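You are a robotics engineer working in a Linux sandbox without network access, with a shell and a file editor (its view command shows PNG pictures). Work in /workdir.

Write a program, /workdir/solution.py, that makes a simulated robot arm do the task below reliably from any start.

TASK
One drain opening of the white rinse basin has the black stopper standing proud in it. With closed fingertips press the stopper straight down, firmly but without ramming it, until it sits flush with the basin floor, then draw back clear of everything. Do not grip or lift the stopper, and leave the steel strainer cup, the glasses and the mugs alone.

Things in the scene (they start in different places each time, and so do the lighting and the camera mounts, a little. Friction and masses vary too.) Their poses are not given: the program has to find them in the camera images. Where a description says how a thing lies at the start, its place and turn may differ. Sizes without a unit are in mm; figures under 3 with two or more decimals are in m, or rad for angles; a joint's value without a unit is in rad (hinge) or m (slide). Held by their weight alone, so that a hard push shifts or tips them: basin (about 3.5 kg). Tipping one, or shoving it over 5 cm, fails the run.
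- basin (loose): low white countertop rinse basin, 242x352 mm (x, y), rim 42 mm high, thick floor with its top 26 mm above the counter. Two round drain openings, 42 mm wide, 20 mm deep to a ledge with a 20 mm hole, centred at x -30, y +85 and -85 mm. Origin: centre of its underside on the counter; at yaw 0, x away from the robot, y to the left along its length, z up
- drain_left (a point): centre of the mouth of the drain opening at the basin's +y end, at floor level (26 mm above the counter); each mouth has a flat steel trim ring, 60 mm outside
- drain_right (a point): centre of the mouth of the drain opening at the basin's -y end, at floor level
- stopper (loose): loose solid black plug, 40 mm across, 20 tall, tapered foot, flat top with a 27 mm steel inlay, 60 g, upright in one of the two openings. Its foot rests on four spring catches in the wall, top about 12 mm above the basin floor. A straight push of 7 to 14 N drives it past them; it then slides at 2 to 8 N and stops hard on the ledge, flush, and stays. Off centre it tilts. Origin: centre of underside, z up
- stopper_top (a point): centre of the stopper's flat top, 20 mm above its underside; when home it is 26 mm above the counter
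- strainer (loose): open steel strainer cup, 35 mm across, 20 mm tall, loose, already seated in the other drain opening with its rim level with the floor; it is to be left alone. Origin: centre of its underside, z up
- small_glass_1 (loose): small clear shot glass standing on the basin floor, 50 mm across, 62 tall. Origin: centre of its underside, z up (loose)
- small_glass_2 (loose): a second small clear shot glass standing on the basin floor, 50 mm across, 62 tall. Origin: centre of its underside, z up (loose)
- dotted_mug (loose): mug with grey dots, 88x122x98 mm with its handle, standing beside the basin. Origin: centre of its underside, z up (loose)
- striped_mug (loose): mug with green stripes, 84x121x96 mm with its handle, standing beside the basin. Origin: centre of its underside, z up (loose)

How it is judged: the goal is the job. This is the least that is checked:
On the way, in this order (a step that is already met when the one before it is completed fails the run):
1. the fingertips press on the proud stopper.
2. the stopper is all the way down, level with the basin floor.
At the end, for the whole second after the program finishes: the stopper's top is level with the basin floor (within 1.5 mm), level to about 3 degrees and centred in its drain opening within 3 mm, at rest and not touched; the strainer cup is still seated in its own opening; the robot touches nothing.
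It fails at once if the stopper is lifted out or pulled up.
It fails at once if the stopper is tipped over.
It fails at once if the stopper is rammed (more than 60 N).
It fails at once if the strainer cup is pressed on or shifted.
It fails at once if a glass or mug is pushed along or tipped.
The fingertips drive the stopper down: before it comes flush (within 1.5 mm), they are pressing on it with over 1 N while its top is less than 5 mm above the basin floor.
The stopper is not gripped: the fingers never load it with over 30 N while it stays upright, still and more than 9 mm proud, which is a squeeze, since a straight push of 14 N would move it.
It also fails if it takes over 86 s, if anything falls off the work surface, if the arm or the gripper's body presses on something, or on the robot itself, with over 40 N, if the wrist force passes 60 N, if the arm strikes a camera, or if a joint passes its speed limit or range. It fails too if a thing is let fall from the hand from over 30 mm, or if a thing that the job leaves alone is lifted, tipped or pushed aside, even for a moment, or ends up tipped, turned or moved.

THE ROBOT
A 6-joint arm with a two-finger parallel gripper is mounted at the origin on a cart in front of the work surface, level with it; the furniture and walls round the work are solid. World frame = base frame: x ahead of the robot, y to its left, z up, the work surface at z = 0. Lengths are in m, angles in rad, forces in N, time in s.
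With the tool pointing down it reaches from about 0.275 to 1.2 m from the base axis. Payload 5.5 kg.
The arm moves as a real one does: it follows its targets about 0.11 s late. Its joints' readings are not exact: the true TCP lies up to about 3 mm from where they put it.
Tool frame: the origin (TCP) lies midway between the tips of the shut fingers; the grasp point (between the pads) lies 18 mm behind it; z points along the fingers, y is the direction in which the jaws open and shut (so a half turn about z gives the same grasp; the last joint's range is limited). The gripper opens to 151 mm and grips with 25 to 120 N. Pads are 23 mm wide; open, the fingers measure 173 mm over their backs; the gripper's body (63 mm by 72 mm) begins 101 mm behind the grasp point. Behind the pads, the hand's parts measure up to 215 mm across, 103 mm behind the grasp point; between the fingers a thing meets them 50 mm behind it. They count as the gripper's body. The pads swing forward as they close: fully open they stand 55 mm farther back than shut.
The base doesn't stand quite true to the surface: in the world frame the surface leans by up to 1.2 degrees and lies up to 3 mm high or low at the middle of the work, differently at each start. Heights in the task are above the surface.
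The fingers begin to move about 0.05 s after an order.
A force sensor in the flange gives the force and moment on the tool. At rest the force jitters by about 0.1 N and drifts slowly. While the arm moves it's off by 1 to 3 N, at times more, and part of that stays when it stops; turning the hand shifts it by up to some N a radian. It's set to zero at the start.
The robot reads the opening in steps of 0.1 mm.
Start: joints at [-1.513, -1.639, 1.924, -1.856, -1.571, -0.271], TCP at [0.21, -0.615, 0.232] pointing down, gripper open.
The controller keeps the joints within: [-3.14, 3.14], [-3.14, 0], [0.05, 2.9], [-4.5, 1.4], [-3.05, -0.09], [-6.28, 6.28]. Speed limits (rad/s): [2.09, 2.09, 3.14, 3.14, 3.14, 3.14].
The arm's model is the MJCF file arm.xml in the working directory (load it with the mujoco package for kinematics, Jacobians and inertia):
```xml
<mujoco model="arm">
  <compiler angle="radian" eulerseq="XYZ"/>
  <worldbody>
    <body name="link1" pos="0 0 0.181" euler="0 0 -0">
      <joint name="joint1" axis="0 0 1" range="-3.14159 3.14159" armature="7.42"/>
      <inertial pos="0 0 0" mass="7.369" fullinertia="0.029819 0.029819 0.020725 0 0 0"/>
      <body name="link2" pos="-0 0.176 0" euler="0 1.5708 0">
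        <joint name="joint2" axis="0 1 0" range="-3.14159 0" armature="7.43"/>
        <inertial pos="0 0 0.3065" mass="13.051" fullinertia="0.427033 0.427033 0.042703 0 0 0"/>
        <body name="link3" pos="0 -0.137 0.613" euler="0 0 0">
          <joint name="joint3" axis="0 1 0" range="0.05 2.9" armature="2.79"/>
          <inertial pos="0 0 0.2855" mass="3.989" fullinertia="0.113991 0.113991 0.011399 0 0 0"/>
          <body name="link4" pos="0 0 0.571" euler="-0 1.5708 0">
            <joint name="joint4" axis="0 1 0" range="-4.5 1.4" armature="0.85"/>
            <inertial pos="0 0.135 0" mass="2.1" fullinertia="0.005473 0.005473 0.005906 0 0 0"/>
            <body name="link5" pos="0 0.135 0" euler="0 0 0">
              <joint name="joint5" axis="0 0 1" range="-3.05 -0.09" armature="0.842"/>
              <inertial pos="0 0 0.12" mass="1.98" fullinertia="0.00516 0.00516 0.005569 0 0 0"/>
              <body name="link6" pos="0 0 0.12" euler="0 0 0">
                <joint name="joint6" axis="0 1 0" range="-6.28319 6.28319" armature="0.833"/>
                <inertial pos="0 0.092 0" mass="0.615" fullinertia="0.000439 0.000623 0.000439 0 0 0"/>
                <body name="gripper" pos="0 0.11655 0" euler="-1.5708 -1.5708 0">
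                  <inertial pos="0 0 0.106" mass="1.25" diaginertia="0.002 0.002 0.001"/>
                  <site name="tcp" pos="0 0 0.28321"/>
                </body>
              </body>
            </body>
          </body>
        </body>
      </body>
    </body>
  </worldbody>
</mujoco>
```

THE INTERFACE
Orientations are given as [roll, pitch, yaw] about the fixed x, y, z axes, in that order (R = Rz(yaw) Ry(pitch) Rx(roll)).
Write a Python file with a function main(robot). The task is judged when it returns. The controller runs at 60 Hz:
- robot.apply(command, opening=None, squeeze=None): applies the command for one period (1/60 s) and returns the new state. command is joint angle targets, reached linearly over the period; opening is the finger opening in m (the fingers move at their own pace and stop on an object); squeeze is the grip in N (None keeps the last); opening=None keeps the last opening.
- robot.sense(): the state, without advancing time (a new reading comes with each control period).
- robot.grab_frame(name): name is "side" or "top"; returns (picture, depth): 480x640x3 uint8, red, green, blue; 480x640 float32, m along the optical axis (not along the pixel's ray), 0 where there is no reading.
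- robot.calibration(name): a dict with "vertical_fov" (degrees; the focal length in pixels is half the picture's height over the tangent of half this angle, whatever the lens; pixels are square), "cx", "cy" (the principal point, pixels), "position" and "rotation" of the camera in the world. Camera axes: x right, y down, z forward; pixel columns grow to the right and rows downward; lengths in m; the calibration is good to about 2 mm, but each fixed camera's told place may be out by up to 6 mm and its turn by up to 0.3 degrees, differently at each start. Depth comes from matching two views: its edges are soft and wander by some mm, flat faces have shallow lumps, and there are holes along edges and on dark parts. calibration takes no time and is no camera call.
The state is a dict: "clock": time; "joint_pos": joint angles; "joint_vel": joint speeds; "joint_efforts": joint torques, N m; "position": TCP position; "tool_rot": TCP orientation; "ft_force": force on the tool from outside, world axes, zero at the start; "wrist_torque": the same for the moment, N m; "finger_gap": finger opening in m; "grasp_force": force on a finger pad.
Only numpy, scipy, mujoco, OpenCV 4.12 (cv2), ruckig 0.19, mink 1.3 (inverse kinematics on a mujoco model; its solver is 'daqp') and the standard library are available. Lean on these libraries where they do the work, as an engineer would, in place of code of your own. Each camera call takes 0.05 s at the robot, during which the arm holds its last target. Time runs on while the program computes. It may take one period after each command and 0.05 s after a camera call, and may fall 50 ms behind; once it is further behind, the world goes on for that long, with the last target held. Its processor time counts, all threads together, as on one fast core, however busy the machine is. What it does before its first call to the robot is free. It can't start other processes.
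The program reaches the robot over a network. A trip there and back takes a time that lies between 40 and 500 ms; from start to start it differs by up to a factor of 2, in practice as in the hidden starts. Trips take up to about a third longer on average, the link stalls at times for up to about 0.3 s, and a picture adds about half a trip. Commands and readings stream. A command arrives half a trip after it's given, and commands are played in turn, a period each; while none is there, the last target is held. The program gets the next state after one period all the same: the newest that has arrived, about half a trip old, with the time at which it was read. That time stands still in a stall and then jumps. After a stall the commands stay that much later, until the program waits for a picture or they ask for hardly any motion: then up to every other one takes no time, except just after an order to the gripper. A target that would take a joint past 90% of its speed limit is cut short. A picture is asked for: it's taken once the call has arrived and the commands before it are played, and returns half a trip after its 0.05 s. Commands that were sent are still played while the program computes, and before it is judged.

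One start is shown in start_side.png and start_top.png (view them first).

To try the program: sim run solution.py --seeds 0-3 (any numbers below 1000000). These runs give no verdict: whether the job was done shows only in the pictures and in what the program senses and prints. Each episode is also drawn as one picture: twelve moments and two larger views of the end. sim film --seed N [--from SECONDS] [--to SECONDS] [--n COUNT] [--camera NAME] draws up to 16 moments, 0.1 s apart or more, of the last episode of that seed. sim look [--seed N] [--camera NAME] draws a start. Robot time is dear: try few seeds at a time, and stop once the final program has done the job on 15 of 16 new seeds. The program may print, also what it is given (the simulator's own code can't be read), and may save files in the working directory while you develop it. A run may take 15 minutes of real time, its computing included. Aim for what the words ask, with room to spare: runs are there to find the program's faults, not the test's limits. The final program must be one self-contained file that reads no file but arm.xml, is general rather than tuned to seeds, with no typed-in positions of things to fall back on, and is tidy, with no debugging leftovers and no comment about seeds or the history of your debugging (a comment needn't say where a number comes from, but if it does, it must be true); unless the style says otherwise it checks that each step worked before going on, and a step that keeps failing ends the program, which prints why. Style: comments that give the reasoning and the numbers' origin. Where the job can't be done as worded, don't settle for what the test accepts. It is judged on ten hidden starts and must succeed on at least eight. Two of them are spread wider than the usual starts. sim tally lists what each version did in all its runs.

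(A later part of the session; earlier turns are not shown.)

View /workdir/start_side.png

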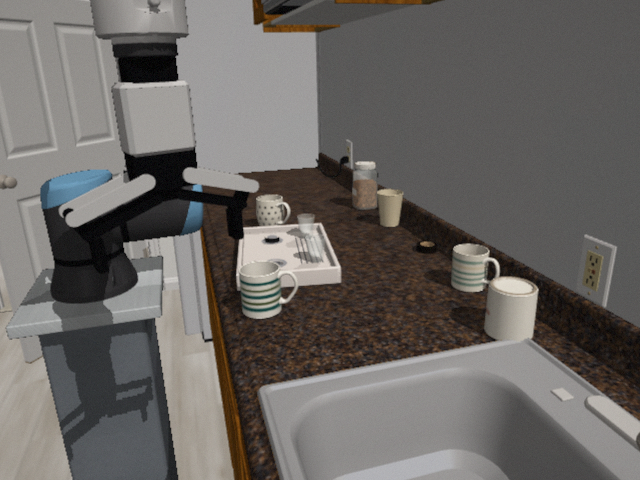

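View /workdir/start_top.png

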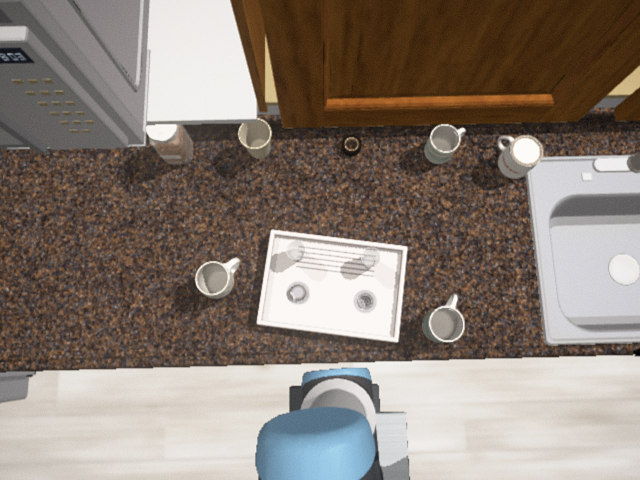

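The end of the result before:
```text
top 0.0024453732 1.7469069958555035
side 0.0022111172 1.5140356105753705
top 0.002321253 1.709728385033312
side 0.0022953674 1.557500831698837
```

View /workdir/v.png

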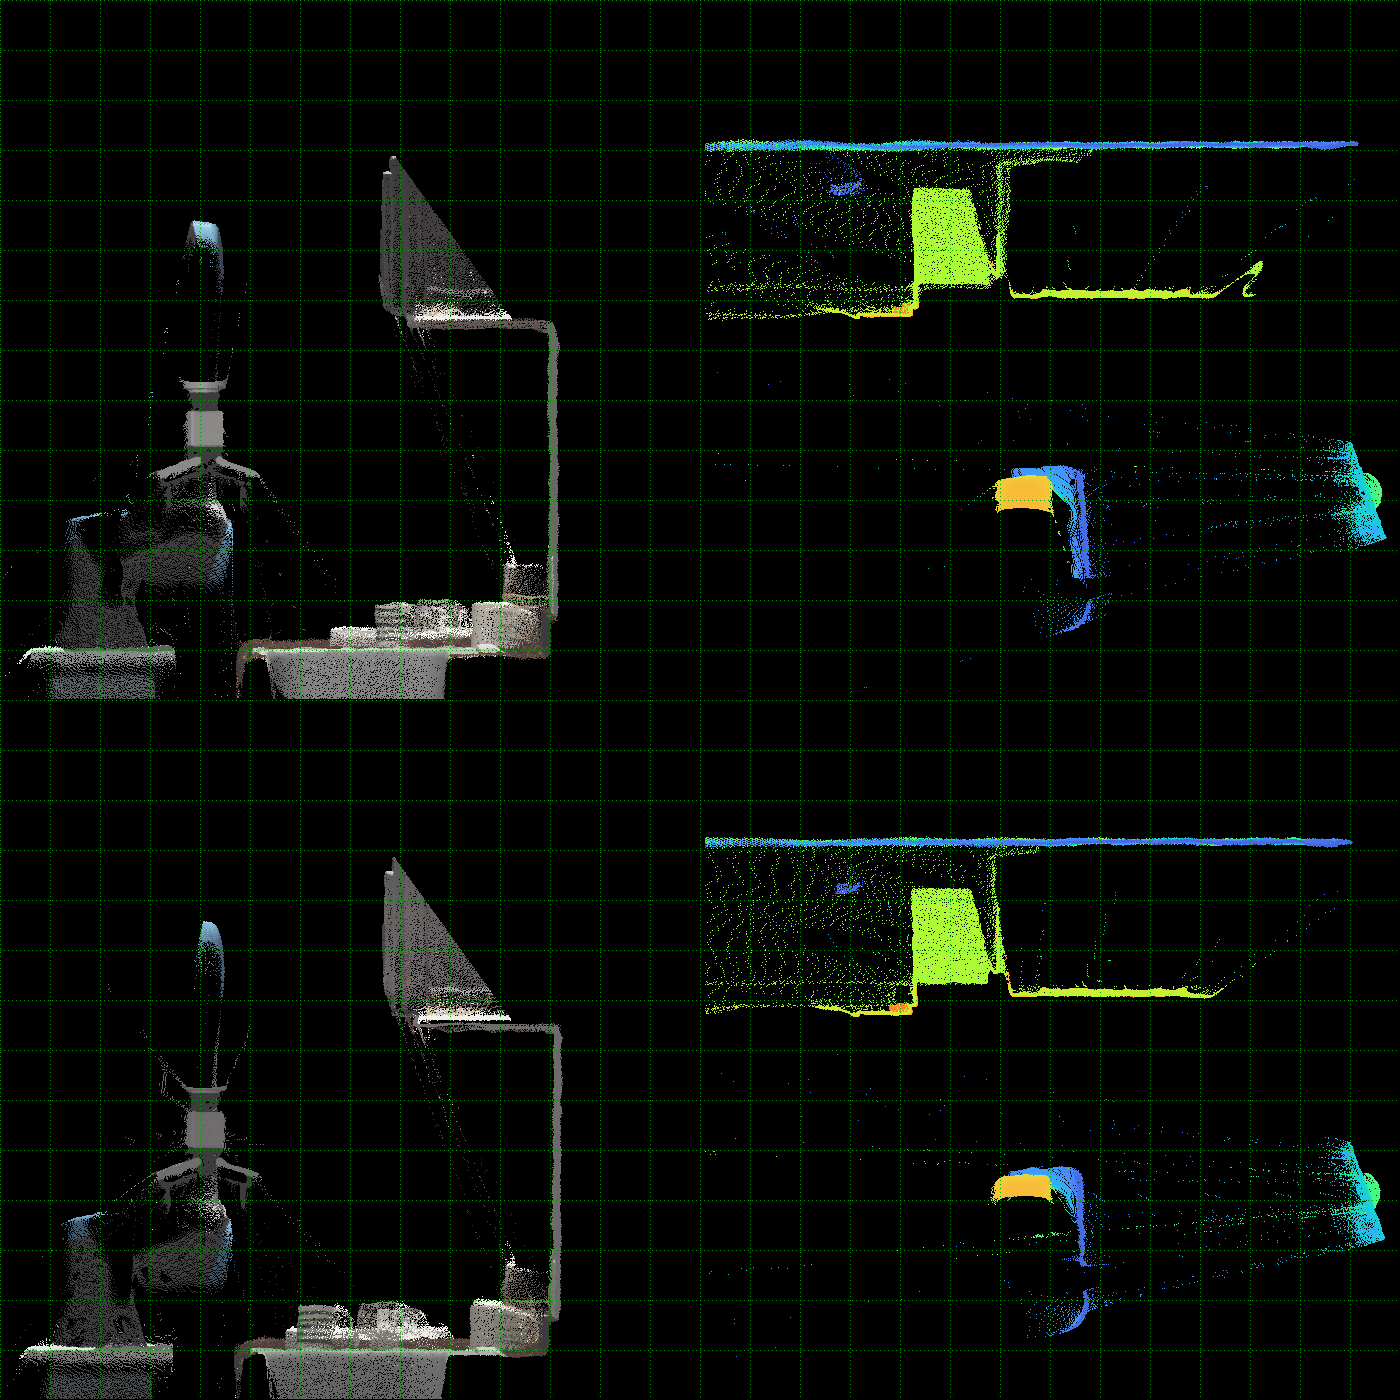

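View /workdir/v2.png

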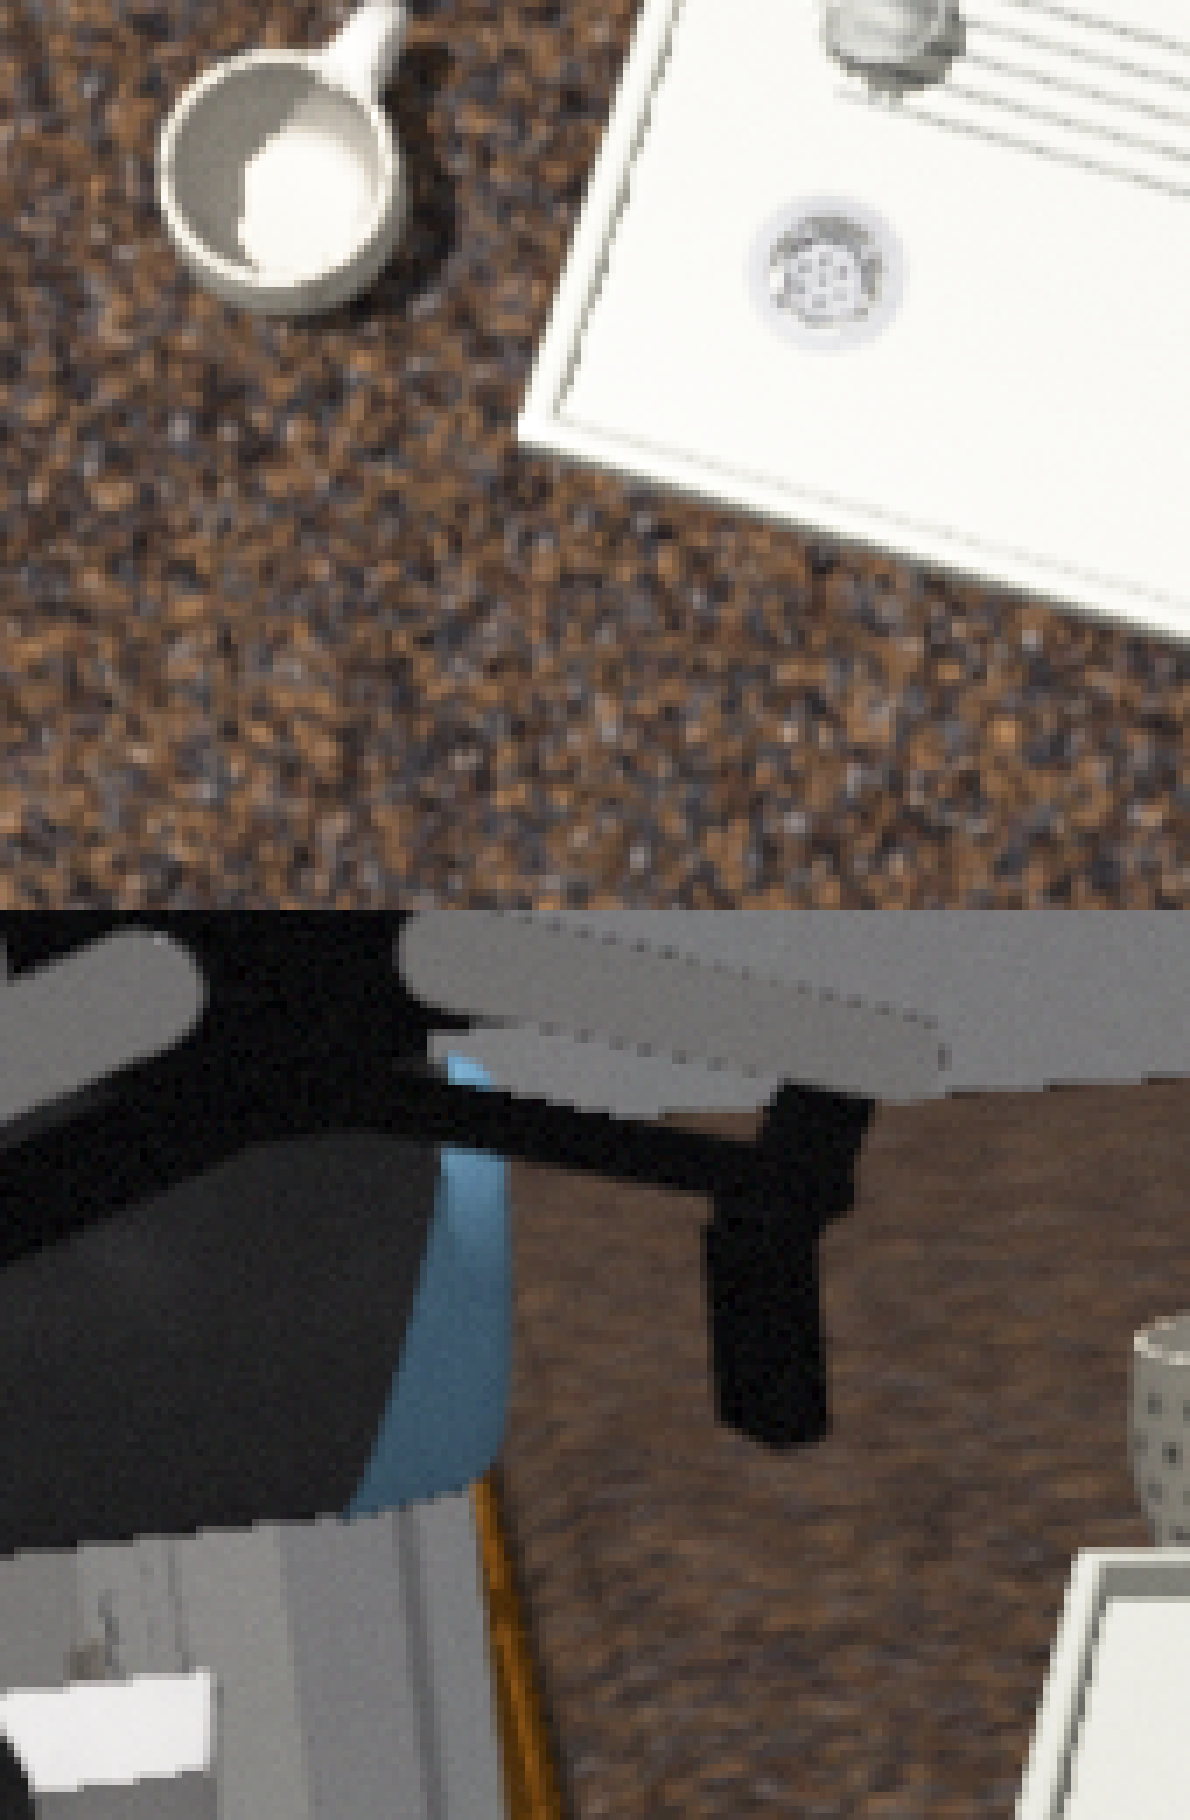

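```bash
cd /workdir; cat > vis.py <<'E'
import cv2
import numpy as np
from scipy import ndimage, optimize
from scipy.spatial.transform import Rotation

BASIN_SIZE = np.array([0.242, 0.352])
RIM_HEIGHT = 0.042
FLOOR_HEIGHT = 0.026
DRAINS = np.array([[-0.030, 0.085], [-0.030, -0.085]])
TRIM_RADIUS = 0.030
STOPPER_RADIUS = 0.020
INLAY_RADIUS = 0.0135
PROUD = 0.012

class Failure(Exception):
    pass

def rot2(a):
    return np.array([[np.cos(a), -np.sin(a)], [np.sin(a), np.cos(a)]])

class View:
    def __init__(self, cal, shots):
        self.focal = 240 / np.tan(np.radians(cal["vertical_fov"]) / 2)
        self.centre = np.array([cal["cx"], cal["cy"]])
        self.origin = np.asarray(cal["position"], float)
        self.axes = Rotation.from_euler("xyz", cal["rotation"]).as_matrix()
        self.grey = np.mean([cv2.cvtColor(p, cv2.COLOR_RGB2GRAY) for p, _ in shots], axis=0, dtype=np.float32)
        depths = np.array([d for _, d in shots])
        count = (depths > 0).sum(axis=0)
        self.depth = np.where(count > 0, depths.sum(axis=0) / np.maximum(count, 1), np.nan)

    def rays(self, pixels):
        flat = (np.asarray(pixels) - self.centre) / self.focal
        return flat @ self.axes[:, :2].T + self.axes[:, 2]

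    def cloud(self):
        rows, cols = np.indices(self.depth.shape)
        return self.origin + self.rays(np.dstack([cols, rows])) * self.depth[..., None]

    def project(self, points):
        local = (points - self.origin) @ self.axes
        return self.centre + self.focal * local[..., :2] / local[..., 2:]

    def brightness(self, points):
        uv = self.project(points)
        return ndimage.map_coordinates(self.grey, [uv[..., 1], uv[..., 0]], order=1, mode="nearest")

def fit_plane(points, tolerances):
    design = np.c_[points[:, :2], np.ones(len(points))]
    plane = np.array([0, 0, np.median(points[:, 2])])
    for t in tolerances:
        near = np.abs(design @ plane - points[:, 2]) < t
        plane = np.linalg.lstsq(design[near], points[near, 2], rcond=None)[0]
    return plane

def lift(plane, xy, height):
    xy = np.asarray(xy)
    return np.concatenate([xy, (xy @ plane[:2] + plane[2] + height)[..., None]], axis=-1)

def drop(view, pixels, plane, height):
    rays = view.rays(pixels)
    n = np.array([-plane[0], -plane[1], 1])
    t = (plane[2] + height - view.origin @ n) / (rays @ n)
    return view.origin + rays * t[..., None]

def find_basin(view):
    cloud = view.cloud()
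    sparse = cloud[::4, ::4].reshape(-1, 3)
    sparse = sparse[(np.abs(sparse[:, 2]) < 0.035) & (sparse[:, 0] > 0.25) & (np.abs(sparse[:, 1]) < 0.5)]
    plane = fit_plane(sparse, (0.02, 0.012, 0.008, 0.008))
    height = cloud[..., 2] - cloud[..., :2] @ plane[:2] - plane[2]
    low = ((height > 0.013) & (height < 0.055)).astype(np.uint8)
    low = cv2.morphologyEx(low, cv2.MORPH_CLOSE, np.ones((3, 3)))
    disc = cv2.getStructuringElement(cv2.MORPH_ELLIPSE, (13, 13))
    low = cv2.morphologyEx(low, cv2.MORPH_OPEN, disc)
    best = None
    for c in cv2.findContours(low, cv2.RETR_EXTERNAL, cv2.CHAIN_APPROX_NONE)[0]:
        if len(c) < 100: continue
        xy = drop(view, c[:, 0], plane, RIM_HEIGHT)[:, :2]
        mid, size, ang = cv2.minAreaRect(xy.astype(np.float32))
        yaw = np.radians(ang + (90 if size[0] > size[1] else 0))
        miss = np.abs(np.sort(size) - BASIN_SIZE).max()
        if best is None or miss < best[0]:
            best = miss, np.array(mid), (yaw + np.pi / 2) % np.pi - np.pi / 2, size
    return plane, height, cloud, best
E
cat > t1.py <<'E'
import pickle,glob,time
from vis import *
rows=[]
for f in sorted(glob.glob('data/g*.pkl')):
    d=pickle.load(open(f,'rb'));t=time.time()
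    v=View(d['top_cal'],d['top'][:3]);plane,h,cl,b=find_basin(v);print(plane,b,time.time()-t)
    g=np.dstack(np.meshgrid(np.linspace(.14,-.14,420),np.linspace(.2,-.2,600),indexing='ij'))
    im=v.brightness(lift(plane,g@rot2(b[2]).T+b[1],FLOOR_HEIGHT)); im=cv2.cvtColor(im.astype('u1'),cv2.COLOR_GRAY2BGR)
    for x,y in DRAINS: cv2.circle(im,(int((.2-y)*1500),int((.14-x)*1500)),45,(0,0,255),1)
    rows.append(im)
cv2.imwrite('v.png',np.vstack([np.hstack(rows[:2]),np.hstack(rows[2:4])]))
E
python t1.py
```

View /workdir/v.png

```text
[ 0.00816263  0.01635555 -0.00559557] (np.float64(0.011778755664825447), array([6.19821191e-01, 4.15116549e-04]), np.float64(-0.2648151514175545), (0.3605172038078308, 0.25377875566482544)) 0.04749107360839844
[0.00096823 0.01026746 0.00349411] (np.float64(0.010368762493133565), array([ 0.53826046, -0.13731708]), np.float64(-0.30369450701356726), (0.36236876249313354, 0.24997036159038544)) 0.026671171188354492
[ 0.02042212  0.00183105 -0.01039337] (np.float64(0.013198538303375251), array([ 0.56429249, -0.0094651 ]), np.float64(0.03807151064647196), (0.25519853830337524, 0.36284729838371277)) 0.02008676528930664
[-0.01601227  0.00215861 -0.00106821] (np.float64(0.012542261362075813), array([0.5745883 , 0.20682384]), np.float64(0.26541373016206404), (0.2545422613620758, 0.3615930378437042)) 0.027807950973510742
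```

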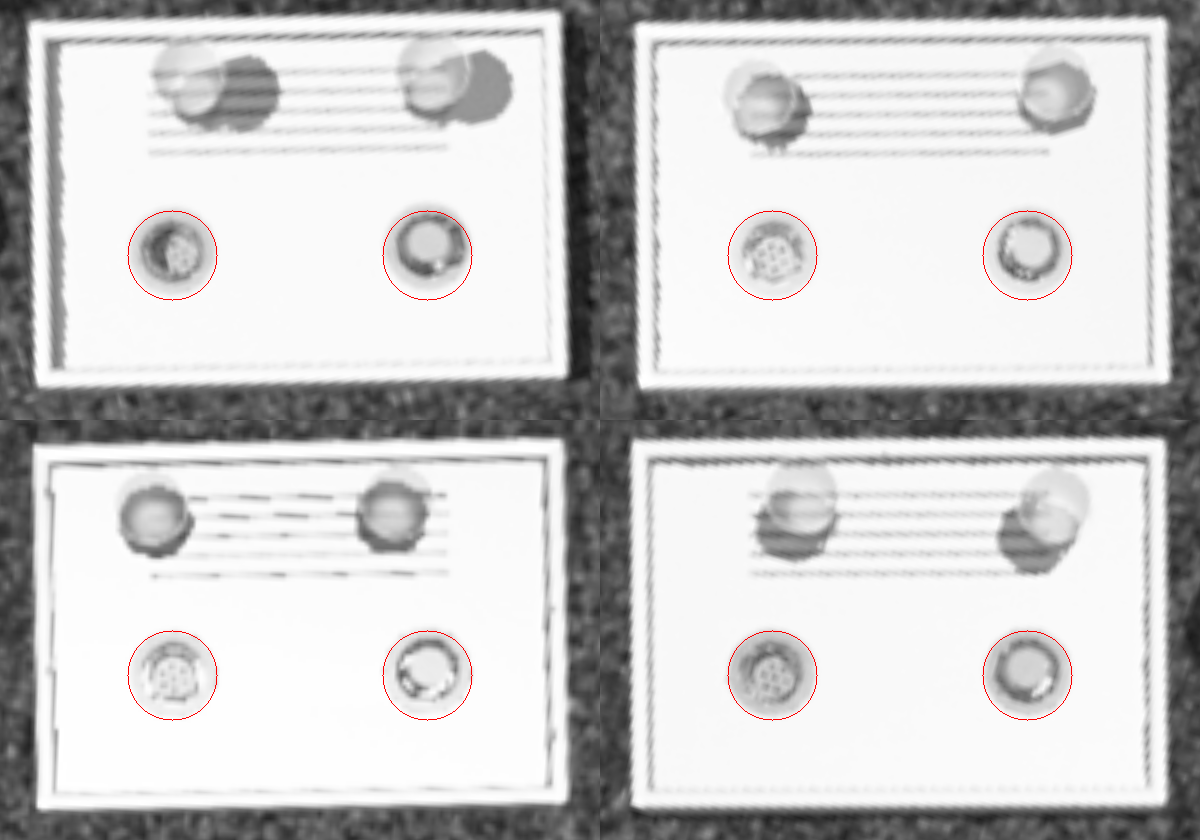

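```bash
cd /workdir; cat > mot.py <<'E'
import mink, mujoco, ruckig
PERIOD = 1 / 60

class Arm:
    def __init__(self):
        self.model = mujoco.MjModel.from_xml_path("arm.xml")
        self.config = mink.Configuration(self.model)
        self.task = mink.FrameTask("tcp", "site", position_cost=1.0, orientation_cost=0.3)
        self.limits = [mink.ConfigurationLimit(self.model)]
    def attach(self, robot):
        self.robot = robot
        self.state = robot.sense()
        self.config.update(self.state["joint_pos"])
        pose = self.config.get_transform_frame_to_world("tcp", "site")
        self.position = pose.translation(); self.rotation = Rotation.from_matrix(pose.rotation().as_matrix())
    def step(self, position, rotation):
        self.task.set_target(mink.SE3.from_rotation_and_translation(mink.SO3.from_matrix(rotation.as_matrix()), position))
        for _ in range(2):
            self.config.integrate_inplace(mink.solve_ik(self.config, [self.task], PERIOD, "daqp", damping=1e-8, limits=self.limits), PERIOD)
        self.position, self.rotation = position, rotation
        self.state = self.robot.apply(self.config.q, opening=0.0, squeeze=40)
        if hasattr(self,'log'): self.log.append(np.r_[self.state['clock'],position,self.state['position'],self.state['ft_force'],self.state['wrist_torque'],self.state['finger_gap']])
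    def hold(self, t):
        for _ in range(round(t / PERIOD)): self.step(self.position, self.rotation)
    def move(self, position, rotation, speed=0.3):
        p0, r0 = self.position, self.rotation
        turn = (rotation * r0.inv()).as_rotvec()
        length = max(np.linalg.norm(position - p0), 0.35 * np.linalg.norm(turn), 1e-4)
        inp = ruckig.InputParameter(1); inp.target_position=[length]; inp.max_velocity=[speed]; inp.max_acceleration=[0.6]; inp.max_jerk=[3.]
        tr = ruckig.Trajectory(1); ruckig.Ruckig(1).calculate(inp, tr)
        for t in np.arange(PERIOD, tr.duration + PERIOD, PERIOD):
            s = tr.at_time(min(t, tr.duration))[0][0] / length
            self.step(p0 + s * (position - p0), Rotation.from_rotvec(s * turn) * r0)
def down(yaw): return Rotation.from_euler('xyz',[np.pi,0,yaw])
E
cat > e1_main.py <<'E'
import pickle
def main(robot):
    arm=Arm(); arm.attach(robot); arm.log=[]
    cal=robot.calibration('top'); d={'top_cal':cal,'side_cal':robot.calibration('side'),'poses':[]}
    d['top']=[robot.grab_frame('top') for _ in range(2)]
    v=View(cal,d['top']); plane,h,cl,b=find_basin(v)
    spot=lift(plane,b[1]+rot2(b[2])@[-.03,0],0.026+.05); print(spot)
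    arm.move(np.array([.42,spot[1],.17]),down(0))
    arm.move(np.r_[spot[:2],.13],down(0))
    for yaw,tx,ty in [(0,0,0),(0,0,-35),(0,30,0),(0,-30,0),(-90,-30,0),(-90,30,0),(-90,0,-35),(-90,0,0)]:
        arm.move(spot+[0,0,.02],Rotation.from_rotvec(np.radians([tx,ty,0]))*down(np.radians(yaw)))
        arm.hold(.8)
        d['poses'].append((robot.grab_frame('top'),robot.grab_frame('side'),robot.sense(),arm.position))
        print(np.round(arm.config.q,2),robot.sense()['position']-arm.position,robot.sense()['ft_force'],robot.sense()['finger_gap'])
    d['log']=np.array(arm.log)
    pickle.dump(d,open('data/e1.pkl','wb'))
E
cat vis.py mot.py e1_main.py > e1.py; sim run e1.py --seeds 2
cat > t2.py <<'E'
import pickle
from vis import *
d=pickle.load(open('data/e1.pkl','rb'));T=[];S=[]
for t,s,st,p in d['poses']:
    for L,n,sh in((T,'top',t),(S,'side',s)):
        v=View(d[n+'_cal'],[sh]);u=v.project(st['position']);u0=np.round(u).astype(int)-40
        im=cv2.resize(sh[0][u0[1]:u0[1]+80,u0[0]:u0[0]+80,::-1],None,fx=6,fy=6,interpolation=0)
        cv2.circle(im,tuple(((u-u0+.5)*6).astype(int)),3,(0,0,255),-1);L.append(im)
cv2.imwrite('v.png',np.vstack([np.hstack(x) for x in(T[:4],T[4:],S[:4],S[4:])]))
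E
python t2.py; ls pics
```

View /workdir/v.png

```text
seed 2: ran (39.43 s)
  peaks (forces smoothed over 0.04 s; joint_speed as a share of its limit): {'wrist_N': 1.16, 'joint_speed': 0.38}
  printed:
    [0.59011207 0.00768766 0.07543296]
    [-0.29 -1.64  2.19 -2.12 -1.57 -0.29] [ 3.00488628e-06 -2.51655092e-07  2.40364062e-06] [0.17635079 2.15389019 0.46941124] 0.0
    [-0.48 -1.88  2.67 -2.91 -1.3  -0.4 ] [3.16228130e-06 1.02743893e-07 2.45058572e-06] [-0.66730587  1.66839276  0.54260637] -0.0
    [-0.6  -1.56  2.15 -1.84 -1.15 -0.67] [ 1.11471398e-06 -9.84304914e-08  1.23955979e-06] [-0.38558539  1.95742183  0.3810282 ] 0.0
    [ 0.06 -1.52  2.18 -2.19 -2.09  0.07] [ 1.45584454e-06  1.20761517e-06 -7.07800718e-07] [-0.47587633  2.46627634 -0.75860444] -0.0
    [ 0.06 -1.52  2.18 -2.19 -2.09  1.64] [ 1.92354704e-06 -4.19799101e-06 -1.77530996e-07] [-0.43112291 -0.6332007   1.47230115] 0.0
    [-0.6  -1.56  2.15 -1.84 -1.15  0.9 ] [ 1.86697740e-06 -5.19333319e-07 -2.86309460e-07] [ 0.17980073 -0.80775334 -0.38732308] 0.0
    [-0.48 -1.88  2.67 -2.91 -1.3   1.17] [ 4.67206947e-06 -8.01973066e-08  4.35034864e-06] [-1.18052169 -1.10667077  0.47592623] 0.0
    [-0.29 -1.64  2.19 -2.12 -1.57  1.28] [3.13041160e-06 3.45714640e-07 1.14771704e-06] [-0.53083028 -0.55284769 -0.39120473] 0.0
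seed 2 drawn, picture: /workdir/pics/film_5_2.png
1 run
film_5_2.png
```

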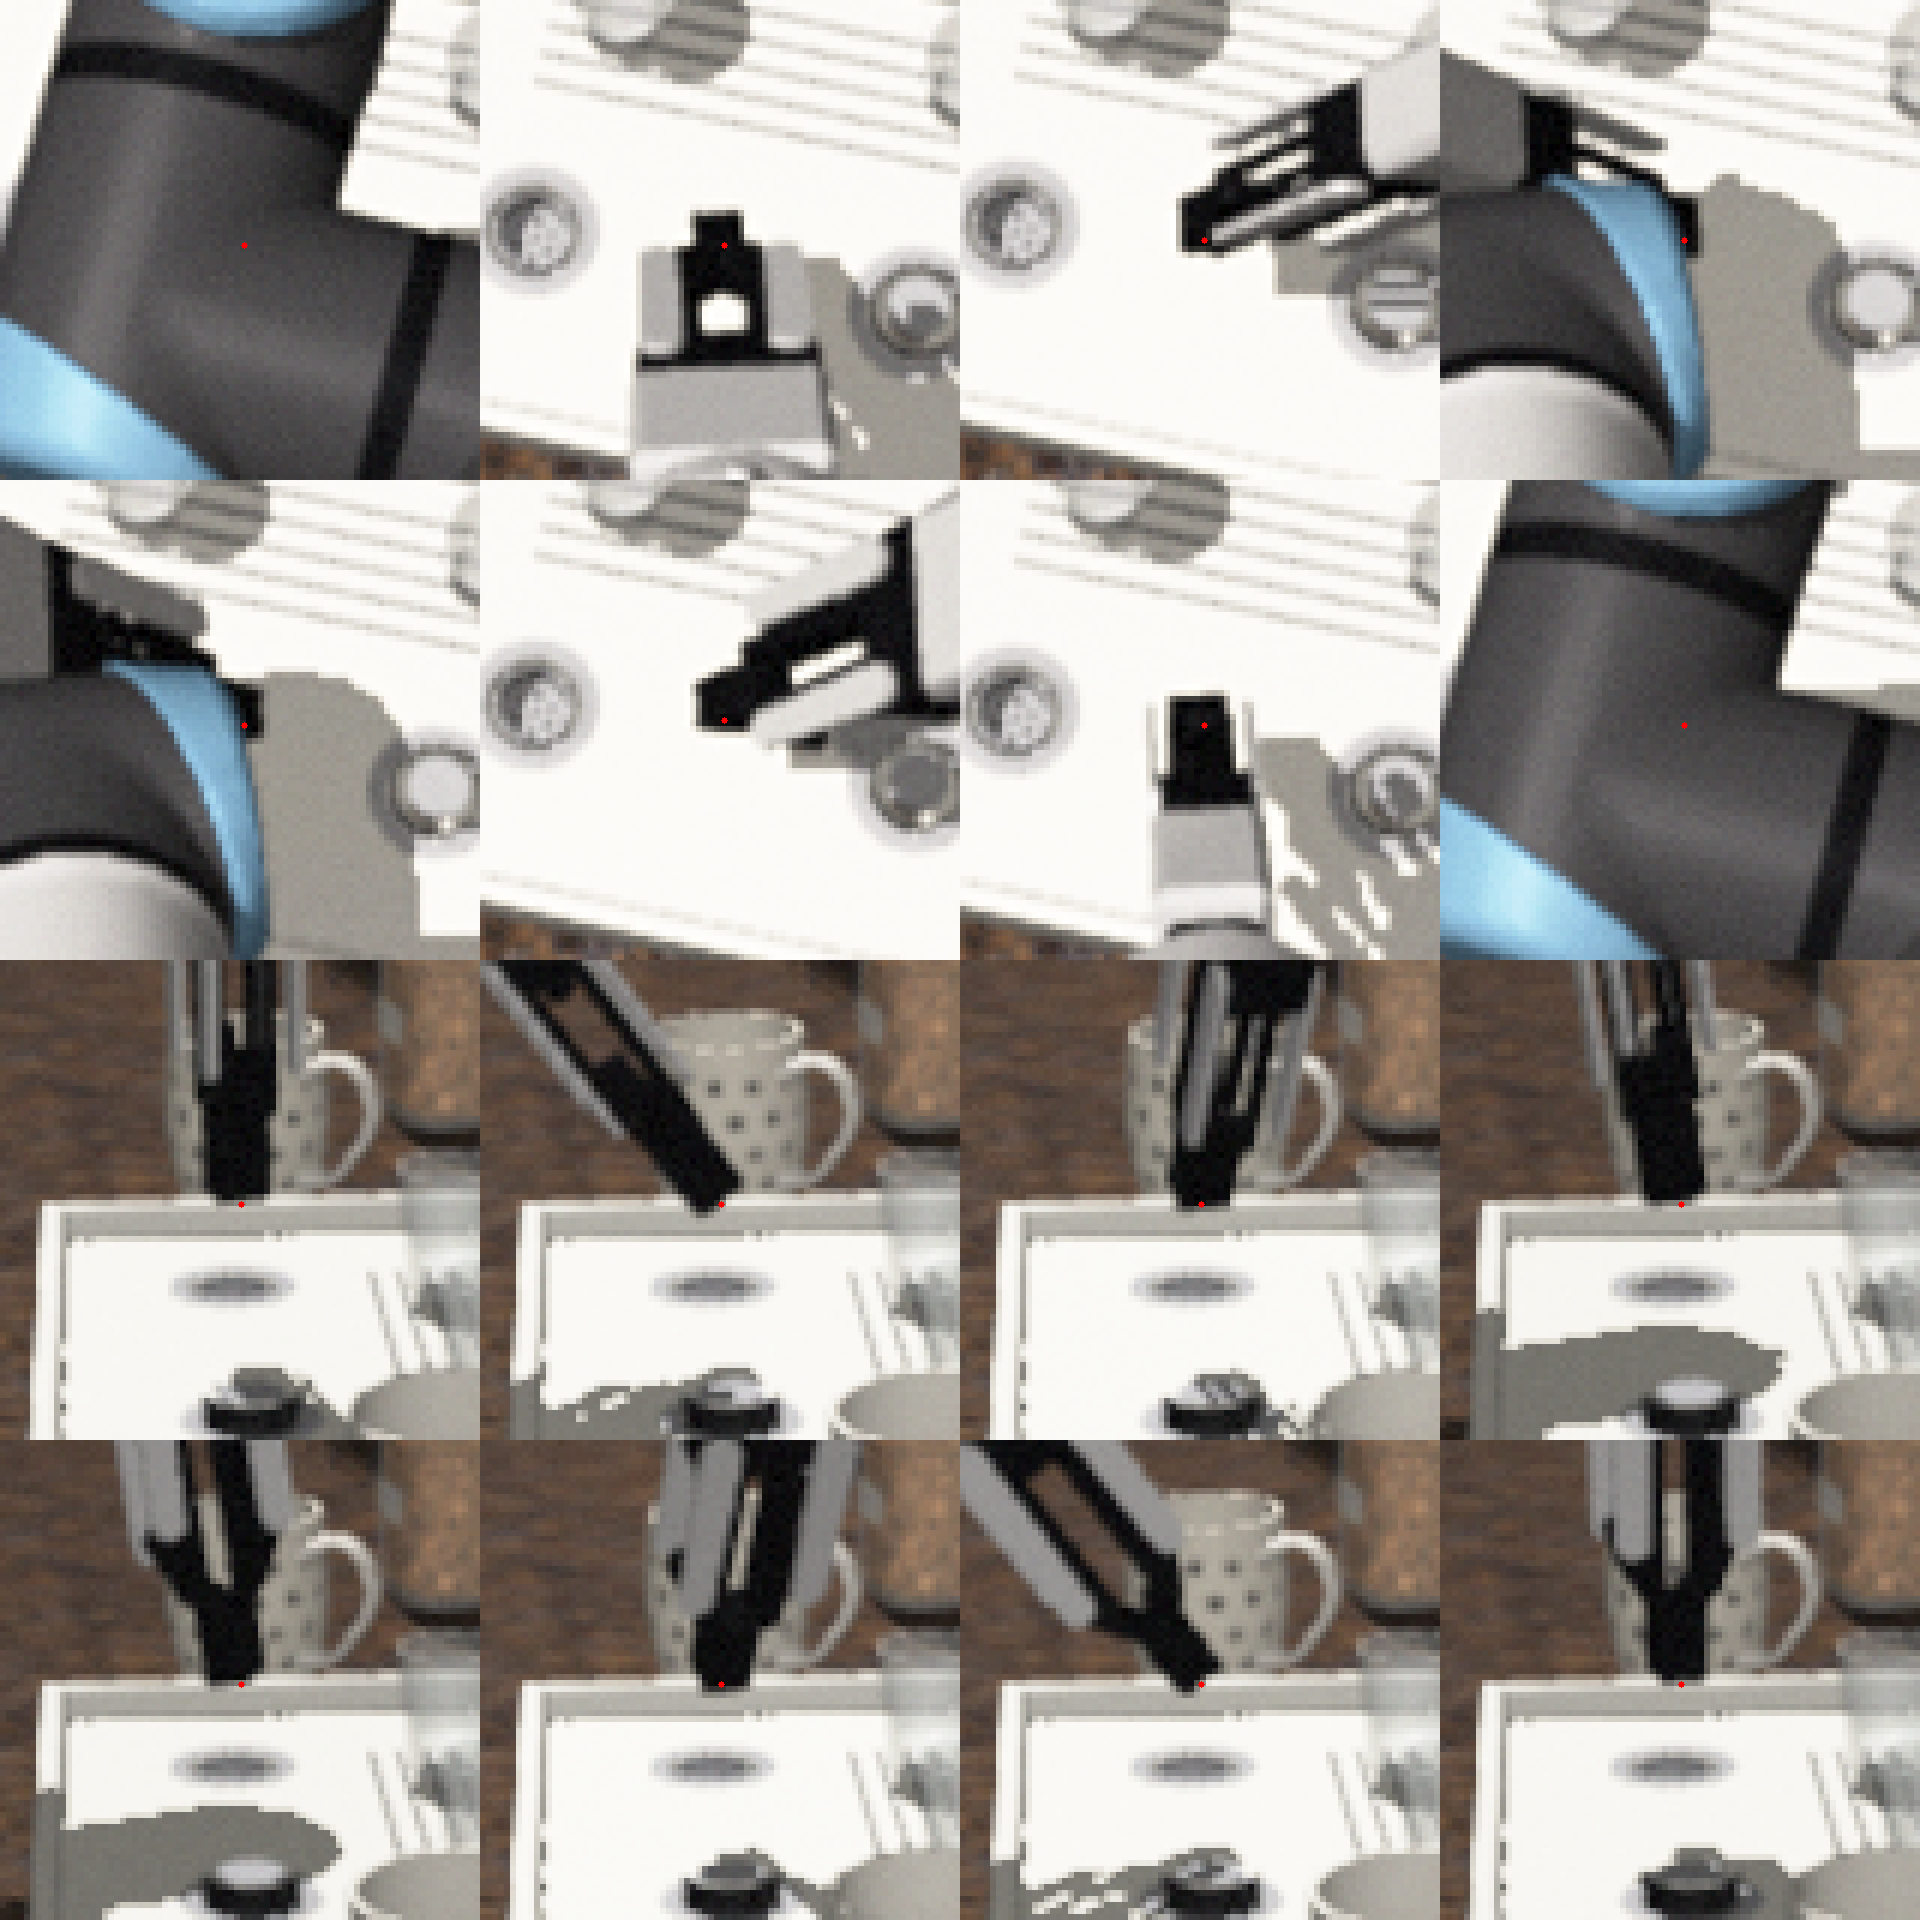

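```bash
cd /workdir; cat > solution.py <<'E'
"""Press the proud stopper of the rinse basin down until it is flush.

1. The top camera finds the basin, its two drains, and which one holds the stopper.
2. The same camera sights the shut fingertips over the basin. Camera and arm together can
   be out by 16 mm (6 mm place, 0.3 degrees at 1.35 m, 3 mm arm), too much for a plug of
   20 mm radius; seeing tips and plug through the same lens cancels most of that.
3. The fingertips feel for the stopper and push it along the counter's normal to its stop.
4. The arm draws back, and the camera checks the result.

Lengths are in m, angles in rad, forces in N, times in s.
"""
import cv2
import mink
import mujoco
import numpy as np
import ruckig
from scipy import ndimage, optimize
from scipy.spatial.transform import Rotation

# From the task description.
PERIOD = 1 / 60
BASIN_SIZE = np.array([0.242, 0.352])
RIM_HEIGHT = 0.042
FLOOR_HEIGHT = 0.026
DRAINS = np.array([[-0.030, 0.085], [-0.030, -0.085]])
TRIM_RADIUS = 0.030
PROUD = 0.012
PAD_WIDTH = 0.023
# Across both shut fingertips, measured in the top camera's pictures.
TIPS_THICKNESS = 0.019

# The mugs are 98 mm tall. The wall cabinets hang from about x = 0.56, z = 0.65 (seen in the
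# depth pictures), and the wrist rises about 0.47 above the tips. So the tips travel between.
TRAVEL_HEIGHT = 0.14
SIGHT_HEIGHT = 0.11
SWING_RADIUS = 0.40  # the wrist stays in front of the cabinets while the arm swings round

TOUCH_FORCE = 3.0  # above the sensor's error in slow motion, below the catches' 7 N
SEAT_FORCE = 20.0  # above the catches' 14 N, so that only a hard stop resists it
ATTEMPTS = 3


class Failure(Exception):
    """A step did not work; the message says why."""


def turn(angle):
    """The 2-D rotation matrix."""
    return np.array([[np.cos(angle), -np.sin(angle)], [np.sin(angle), np.cos(angle)]])


def circle(count):
    """Evenly spaced 2-D unit vectors."""
    angles = np.linspace(0, 2 * np.pi, count, endpoint=False)
    return np.c_[np.cos(angles), np.sin(angles)]


def unit(vector):
    return vector / np.linalg.norm(vector)


# ---------------------------------------------------------------- seeing

class View:
    """The top camera's picture and depth, averaged over a few frames against noise."""

    def __init__(self, robot, frames):
        cal = robot.calibration("top")
        pictures, depths = map(np.array, zip(*[robot.grab_frame("top") for _ in range(frames)]))
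        self.focal = pictures.shape[1] / 2 / np.tan(np.radians(cal["vertical_fov"]) / 2)
        self.centre = np.array([cal["cx"], cal["cy"]])
        self.origin = np.asarray(cal["position"], float)
        self.axes = Rotation.from_euler("xyz", cal["rotation"]).as_matrix()
        self.grey = np.mean([cv2.cvtColor(p, cv2.COLOR_RGB2GRAY) for p in pictures], axis=0)
        readings = (depths > 0).sum(axis=0)
        depth = np.where(readings > 0, depths.sum(axis=0) / np.maximum(readings, 1), np.nan)
        pixels = np.dstack(np.indices(depth.shape)[::-1])
        self.cloud = self.origin + self.rays(pixels) * depth[..., None]

    def rays(self, pixels):
        """World directions through pixels, scaled to unit depth."""
        return (pixels - self.centre) / self.focal @ self.axes[:, :2].T + self.axes[:, 2]

    def project(self, points):
        local = (points - self.origin) @ self.axes
        return self.centre + self.focal * local[..., :2] / local[..., 2:]

    def brightness(self, pixels):
        return ndimage.map_coordinates(self.grey, [pixels[..., 1], pixels[..., 0]],
                                       order=1, mode="nearest")


class Counter:
    """The counter's plane as the camera sees it: z = slope . xy + offset."""

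    def __init__(self, view):
        points = view.cloud[::4, ::4].reshape(-1, 3)
        # Near z = 0 and within the arm's work area: this leaves out the cart and the floor.
        points = points[(np.abs(points[:, 2]) < 0.035) & (points[:, 0] > 0.275)
                        & (np.abs(points[:, 1]) < 0.6)]
        if len(points) < 500:
            raise Failure("the counter is not in view")
        design = np.c_[points[:, :2], np.ones(len(points))]
        plane = np.array([0, 0, np.median(points[:, 2])])
        for band in (0.020, 0.012, 0.008, 0.008):  # narrowing, to shed the basin's floor
            near = np.abs(design @ plane - points[:, 2]) < band
            plane = np.linalg.lstsq(design[near], points[near, 2], rcond=None)[0]
        self.slope, self.offset = plane[:2], plane[2]
        self.up = unit(np.r_[-self.slope, 1])

    def height(self, points):
        return points[..., 2] - points[..., :2] @ self.slope - self.offset

    def above(self, xy, height):
        return np.concatenate([xy, (xy @ self.slope + self.offset + height)[..., None]], axis=-1)

    def meet(self, view, pixels, height):
        """Where the rays through pixels reach the given height above the counter."""
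        rays = view.rays(pixels)
        depth = (height - self.height(view.origin)) / (rays[..., 2] - rays[..., :2] @ self.slope)
        return view.origin + rays * depth[..., None]


def rough_basin(view, counter):
    """(x, y, yaw) of the basin-sized slab in the depth picture, good to a few mm."""
    height = counter.height(view.cloud)
    slab = ((height > FLOOR_HEIGHT / 2) & (height < RIM_HEIGHT + 0.013)).astype(np.uint8)
    slab = cv2.morphologyEx(slab, cv2.MORPH_CLOSE, np.ones((3, 3), np.uint8))
    # Opening with a disc of about 30 mm cuts off the soft depth edges of mugs close by.
    slab = cv2.morphologyEx(slab, cv2.MORPH_OPEN,
                            cv2.getStructuringElement(cv2.MORPH_ELLIPSE, (13, 13)))
    found = []
    for outline in cv2.findContours(slab, cv2.RETR_EXTERNAL, cv2.CHAIN_APPROX_NONE)[0]:
        xy = counter.meet(view, outline[:, 0], RIM_HEIGHT)[:, :2]
        middle, size, degrees = cv2.minAreaRect(xy.astype(np.float32))
        yaw = np.radians(degrees + 90 * (size[0] > size[1]))
        found.append((np.abs(np.sort(size) - BASIN_SIZE).max(), (*middle, yaw)))
    if not found or min(found)[0] > 0.05:
        raise Failure("nothing of the basin's size is in view")
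    return np.array(min(found)[1])


def fit_rim(view, counter, pose):
    """Sharpen the basin's pose on the white rim's outer edge against the dark counter."""
    along = np.linspace(-0.85, 0.85, 30)[:, None]
    sides = np.round(circle(4))
    edge = np.vstack([side + along * side[::-1] for side in sides]) * BASIN_SIZE / 2
    outward = np.repeat(sides, len(along), axis=0)
    reach = np.arange(-0.020, 0.030, 0.0005)
    for _ in range(2):
        lines = (edge[:, None] + reach[:, None] * outward[:, None]) @ turn(pose[2]).T + pose[:2]
        grey = view.brightness(view.project(counter.above(lines, RIM_HEIGHT)))
        # The last sample nearly as bright as the rim's top; the outer wall is greyer.
        bright = grey > 0.75 * np.percentile(grey[:, reach < 0], 90)
        seen = bright.any(axis=1) & ~bright[:, -1]
        last = len(reach) - 1 - np.argmax(bright[:, ::-1], axis=1)
        points = lines[np.arange(len(lines)), last]

        def misfit(p):
            local = (points - p[:2]) @ turn(p[2])
            return np.sum((local - edge) * outward, axis=1)[seen]

        pose = optimize.least_squares(misfit, pose, loss="soft_l1", f_scale=0.001).x
    if np.sum(np.abs(misfit(pose)) < 0.003) < len(edge) / 2:
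        raise Failure("the basin's rim does not fit the picture")
    return pose


def fit_trim(view, counter, guess):
    """Centre of the grey trim ring near guess, and its contrast with the white floor."""
    steps = np.arange(-0.005, 0.0051, 0.0005)
    centres = guess + np.dstack(np.meshgrid(steps, steps)).reshape(-1, 2)
    inner, outer = (
        view.brightness(view.project(counter.above(
            centres[:, None] + (TRIM_RADIUS + side) * circle(48), FLOOR_HEIGHT)))
        for side in (-0.0015, 0.0015))
    # The root keeps a stretch of hard shadow from outweighing the faint but complete ring.
    rise = outer - inner
    score = np.mean(np.sign(rise) * np.sqrt(np.abs(rise)), axis=1)
    return centres[score.argmax()], score.max()


def relief(view, counter, xy):
    """Height of a drain's middle above the basin floor round it."""
    col, row = view.project(counter.above(xy, FLOOR_HEIGHT)).astype(int)
    points = view.cloud[max(row - 30, 0):row + 30, max(col - 30, 0):col + 30]
    radius = np.linalg.norm(points[..., :2] - xy, axis=-1)
    height = counter.height(points)
    middle, floor = height[radius < 0.012], height[(radius > 0.030) & (radius < 0.045)]
    if len(middle) < 10:
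        raise Failure("no depth readings on a drain")
    return np.median(middle) - np.median(floor)


class Scene:
    """The basin and its drains, in the camera's (slightly wrong) idea of the world."""

    def __init__(self, view):
        self.view = view
        self.counter = counter = Counter(view)
        pose = fit_rim(view, counter, rough_basin(view, counter))
        # The outline looks the same after a half turn; the trim rings tell which way it lies.
        ways = [[fit_trim(view, counter, pose[:2] + turn(pose[2] + half) @ drain)
                 for drain in DRAINS] for half in (0, np.pi)]
        drains, _ = zip(*max(ways, key=lambda rings: rings[0][1] + rings[1][1]))
        spacing = np.linalg.norm(drains[0] - drains[1])
        if abs(spacing - np.linalg.norm(DRAINS[0] - DRAINS[1])) > 0.005:
            raise Failure(f"the drains appear {spacing * 1e3:.0f} mm apart")
        # The stopper is a bump and the strainer a hollow, whatever the light.
        self.strainer, self.stopper = sorted(drains, key=lambda xy: relief(view, counter, xy))
        self.hollow, self.bump = (relief(view, counter, xy) for xy in (self.strainer, self.stopper))
        if self.bump - self.hollow < 0.005:
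            raise Failure("cannot tell the stopper from the strainer")
        self.yaw = (pose[2] + np.pi / 2) % np.pi - np.pi / 2


def tip_shift(view, position, rotation):
    """Pixels from where the shut fingertips should appear to where they do."""
    # The last 8 mm of the tips are a plain black block that stands clear of the linkage.
    block = np.array([[x * PAD_WIDTH / 2, y * TIPS_THICKNESS / 2, z]
                      for z in (0, -0.008) for x in (-1, 1) for y in (-1, 1)])
    corners = view.project(position + rotation.apply(block))
    hull = cv2.convexHull(corners.astype(np.float32), returnPoints=False)[:, 0]
    edge, outward = [], []
    for a, b in zip(hull, np.roll(hull, -1)):
        if a < 4 or b < 4:  # the other edges are where the block runs on into the fingers
            side = corners[b] - corners[a]
            count = int(np.ceil(2 * np.linalg.norm(side)))
            edge += [corners[a] + side * (i + 0.5) / count for i in range(count)]
            outward += [unit(np.array([side[1], -side[0]]))] * count
    edge, outward = np.array(edge), np.array(outward)

    # 10 pixels are about 24 mm here, more than the worst error. Clipping the brightness makes
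    # shadowed floor (about 150) count the same as lit floor against the black tips.
    def contrast(shifts):
        inside, outside = (
            np.minimum(view.brightness(shifts[:, None] + edge + side * outward), 130)
            for side in (-1.0, 1.0))
        return np.mean(outside - inside, axis=1)

    steps = np.arange(-10, 10.1, 0.5)
    shifts = np.dstack(np.meshgrid(steps, steps)).reshape(-1, 2)
    score = contrast(shifts)
    if score.max() < 60:
        raise Failure("the fingertips are not clearly in view")
    shift = shifts[score.argmax()]

    # Below a pixel: each edge lies where the brightness is halfway from tip to background.
    reach = np.linspace(-2, 2, 17)
    for _ in range(2):
        grey = view.brightness(shift + edge[:, None] + reach[:, None] * outward[:, None])
        dark, light = grey[:, :1], grey[:, -1:]
        good = (light - dark)[:, 0] > 60
        covered = np.clip((light - grey)[good] / (light - dark)[good], 0, 1)
        offsets = reach[0] + np.trapezoid(covered, reach, axis=1)
        shift = shift + np.linalg.lstsq(outward[good], offsets, rcond=None)[0]
    return shift


# ---------------------------------------------------------------- moving

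class Arm:
    """Streams Cartesian targets for the shut fingertips."""

    def __init__(self, robot):
        model = mujoco.MjModel.from_xml_path("arm.xml")
        self.config = mink.Configuration(model)
        self.task = mink.FrameTask("tcp", "site", position_cost=1.0, orientation_cost=0.3)
        self.limits = [mink.ConfigurationLimit(model)]
        self.robot = robot
        self.state = robot.sense()
        self.config.update(self.state["joint_pos"])
        self.position = np.array(self.state["position"])
        self.rotation = Rotation.from_euler("xyz", self.state["tool_rot"])

    def step(self, position, rotation):
        self.task.set_target(mink.SE3.from_rotation_and_translation(
            mink.SO3.from_matrix(rotation.as_matrix()), position))
        for _ in range(2):
            self.config.integrate_inplace(
                mink.solve_ik(self.config, [self.task], PERIOD, "daqp", damping=1e-8,
                              limits=self.limits), PERIOD)
        if np.linalg.norm(self.task.compute_error(self.config)[:3]) > 0.002:
            raise Failure("the target is out of the arm's reach")
        self.position, self.rotation = position, rotation
        self.state = self.robot.apply(self.config.q, opening=0.0)

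    def hold(self, seconds):
        """Stand still; returns the mean force on the tool."""
        forces = []
        for _ in range(round(seconds / PERIOD)):
            self.step(self.position, self.rotation)
            forces.append(self.state["ft_force"])
        return np.mean(forces, axis=0)

    def move(self, position, rotation=None, speed=0.3):
        """A straight, jerk-limited move from rest to rest."""
        start, facing = self.position, self.rotation
        twist = np.zeros(3) if rotation is None else (rotation * facing.inv()).as_rotvec()
        # Counting a radian as 0.25 m keeps turns to 1.2 rad/s, well inside the joints' limits.
        length = max(np.linalg.norm(position - start), 0.25 * np.linalg.norm(twist), 1e-4)
        request = ruckig.InputParameter(1)
        request.target_position = [length]
        request.max_velocity, request.max_acceleration, request.max_jerk = [speed], [0.6], [3.0]
        path = ruckig.Trajectory(1)
        ruckig.Ruckig(1).calculate(request, path)
        for time in np.arange(PERIOD, path.duration + PERIOD, PERIOD):
            share = path.at_time(min(time, path.duration))[0][0] / length
            self.step(start + share * (position - start),
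                      Rotation.from_rotvec(share * twist) * facing)

    def settle(self):
        """Wait until the readings, which come late, show the arm at rest on its target."""
        for _ in range(round(3.0 / PERIOD)):
            self.step(self.position, self.rotation)
            if (np.abs(self.state["joint_pos"] - self.config.q).max() < 3e-4
                    and np.abs(self.state["joint_vel"]).max() < 0.01):
                return
        raise Failure("the arm did not reach its target")


def pointing(axis, jaws):
    """The tool orientation with fingers along axis and jaws opening nearest to jaws."""
    x = unit(np.cross(jaws, axis))
    return Rotation.from_matrix(np.c_[x, np.cross(unit(axis), x), unit(axis)])


def swing_point(position):
    """The point in front of the cabinets from which the tips slide out to position."""
    return np.r_[SWING_RADIUS * unit(position[:2]), TRAVEL_HEIGHT + 0.02]


def sight_tips(arm, scene):
    """Show the camera the fingertips; returns the camera's world minus the arm's, near the drains."""
    view, counter = scene.view, scene.counter
    # Between the drains the floor is bare white: put the tips on the line of sight to there.
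    backdrop = counter.above((scene.stopper + scene.strainer) / 2, FLOOR_HEIGHT)
    spot = counter.meet(view, view.project(backdrop), SIGHT_HEIGHT)
    radial = unit(np.r_[spot[:2], 0])
    left = np.cross([0, 0, 1], radial)
    sight = unit(spot - view.origin)
    problem = None
    for lean in np.radians([35, 42, 30]):
        # Upright, the wrist hides the tips. Leaning it to the right takes the forearm aside too.
        axis = Rotation.from_rotvec(lean * unit(np.cross(sight, left))).apply(sight)
        arm.move(spot, pointing(axis, -radial))
        arm.settle()
        if arm.state["finger_gap"] > 0.002:
            raise Failure("the fingers did not shut")
        try:
            shift = tip_shift(View(arm.robot, 2), arm.position, arm.rotation)
        except Failure as failure:
            problem = failure
            continue
        ray = unit(view.rays(view.project(spot) + shift))
        return view.origin + ray * np.linalg.norm(spot - view.origin) - spot
    raise problem
E
cat > t1.py <<'E'
import pickle,glob,time
from solution import *
class Fake:
    def __init__(s,cal,fr): s.c=cal; s.f=iter(fr)
    def calibration(s,n): return s.c
    def grab_frame(s,n): return next(s.f)
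if __name__=='__main__':
  for f in sorted(glob.glob('data/g*.pkl')):
    d=pickle.load(open(f,'rb'));t=time.time()
    v=View(Fake(d['top_cal'],d['top']),3);s=Scene(v);print('time',time.time()-t)
    r=rough_basin(v,s.counter);p=fit_rim(v,s.counter,r);print(p-r)
    for h in(0,np.pi):
        for dr in DRAINS:
            g=p[:2]+turn(p[2]+h)@dr;c,sc=fit_trim(v,s.counter,g);print('  ',np.round((c-g)*1e3,1),round(sc,2))
    print(s.stopper,s.bump,s.hollow,np.linalg.norm(s.stopper-s.strainer))
  d=pickle.load(open('data/e1.pkl','rb'))
  for t,s,st,p in d['poses']:
    v=View(Fake(d['top_cal'],[t]),1)
    try: print(tip_shift(v,st['position'],Rotation.from_euler('xyz',st['tool_rot'])))
    except Failure as e: print(e)
E
python t1.py
```

```text
time 0.09585213661193848
[ 0.0032086  -0.00012473  0.01970819]
   [5. 0.] 0.26
   [ 5. -4.] 0.58
   [1. 0.] 4.07
   [0.5 0. ] 4.25
[ 0.573752   -0.07486447] 0.005318951265109652 -0.014302206482616129 0.17012208615143798
time 0.05364251136779785
[ 0.00093931 -0.00077726  0.00899652]
   [5.  1.5] 0.75
   [ 5.  -3.5] 0.74
   [ 0.5 -0.5] 3.27
   [ 0.5 -0.5] 3.49
[ 0.48644502 -0.21096085] 0.003007636415255116 -0.013152196905981725 0.16999999999999998
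time 0.053235769271850586
[0.00067825 0.00028453 0.01320653]
   [ 1.  -0.5] 3.49
   [0.5 0. ] 3.71
   [ 5.  -4.5] 0.71
   [5.  2.5] 0.57
[ 0.5398198  -0.09558107] 0.00804829105107039 -0.015077991499406172 0.16947571778272044
time 0.05273151397705078
[ 1.54552053e-03 -2.66482861e-05  3.59369209e-03]
   [-0.5  1. ] 4.86
   [0. 0.] 4.68
   [4. 5.] 1.63
   [5.  3.5] 1.05
[0.56981554 0.11690122] 0.008735273078685681 -0.014437423916204783 0.1710970618963199
the fingertips are not clearly in view
[-1.23548933 -1.19644745]
[-0.50825644 -2.18513244]
[-0.82632734 -1.55120002]
[-1.01161173 -1.4238338 ]
[-0.44745444 -2.12660191]
[-1.107557  -1.4390523]
the fingertips are not clearly in view
```

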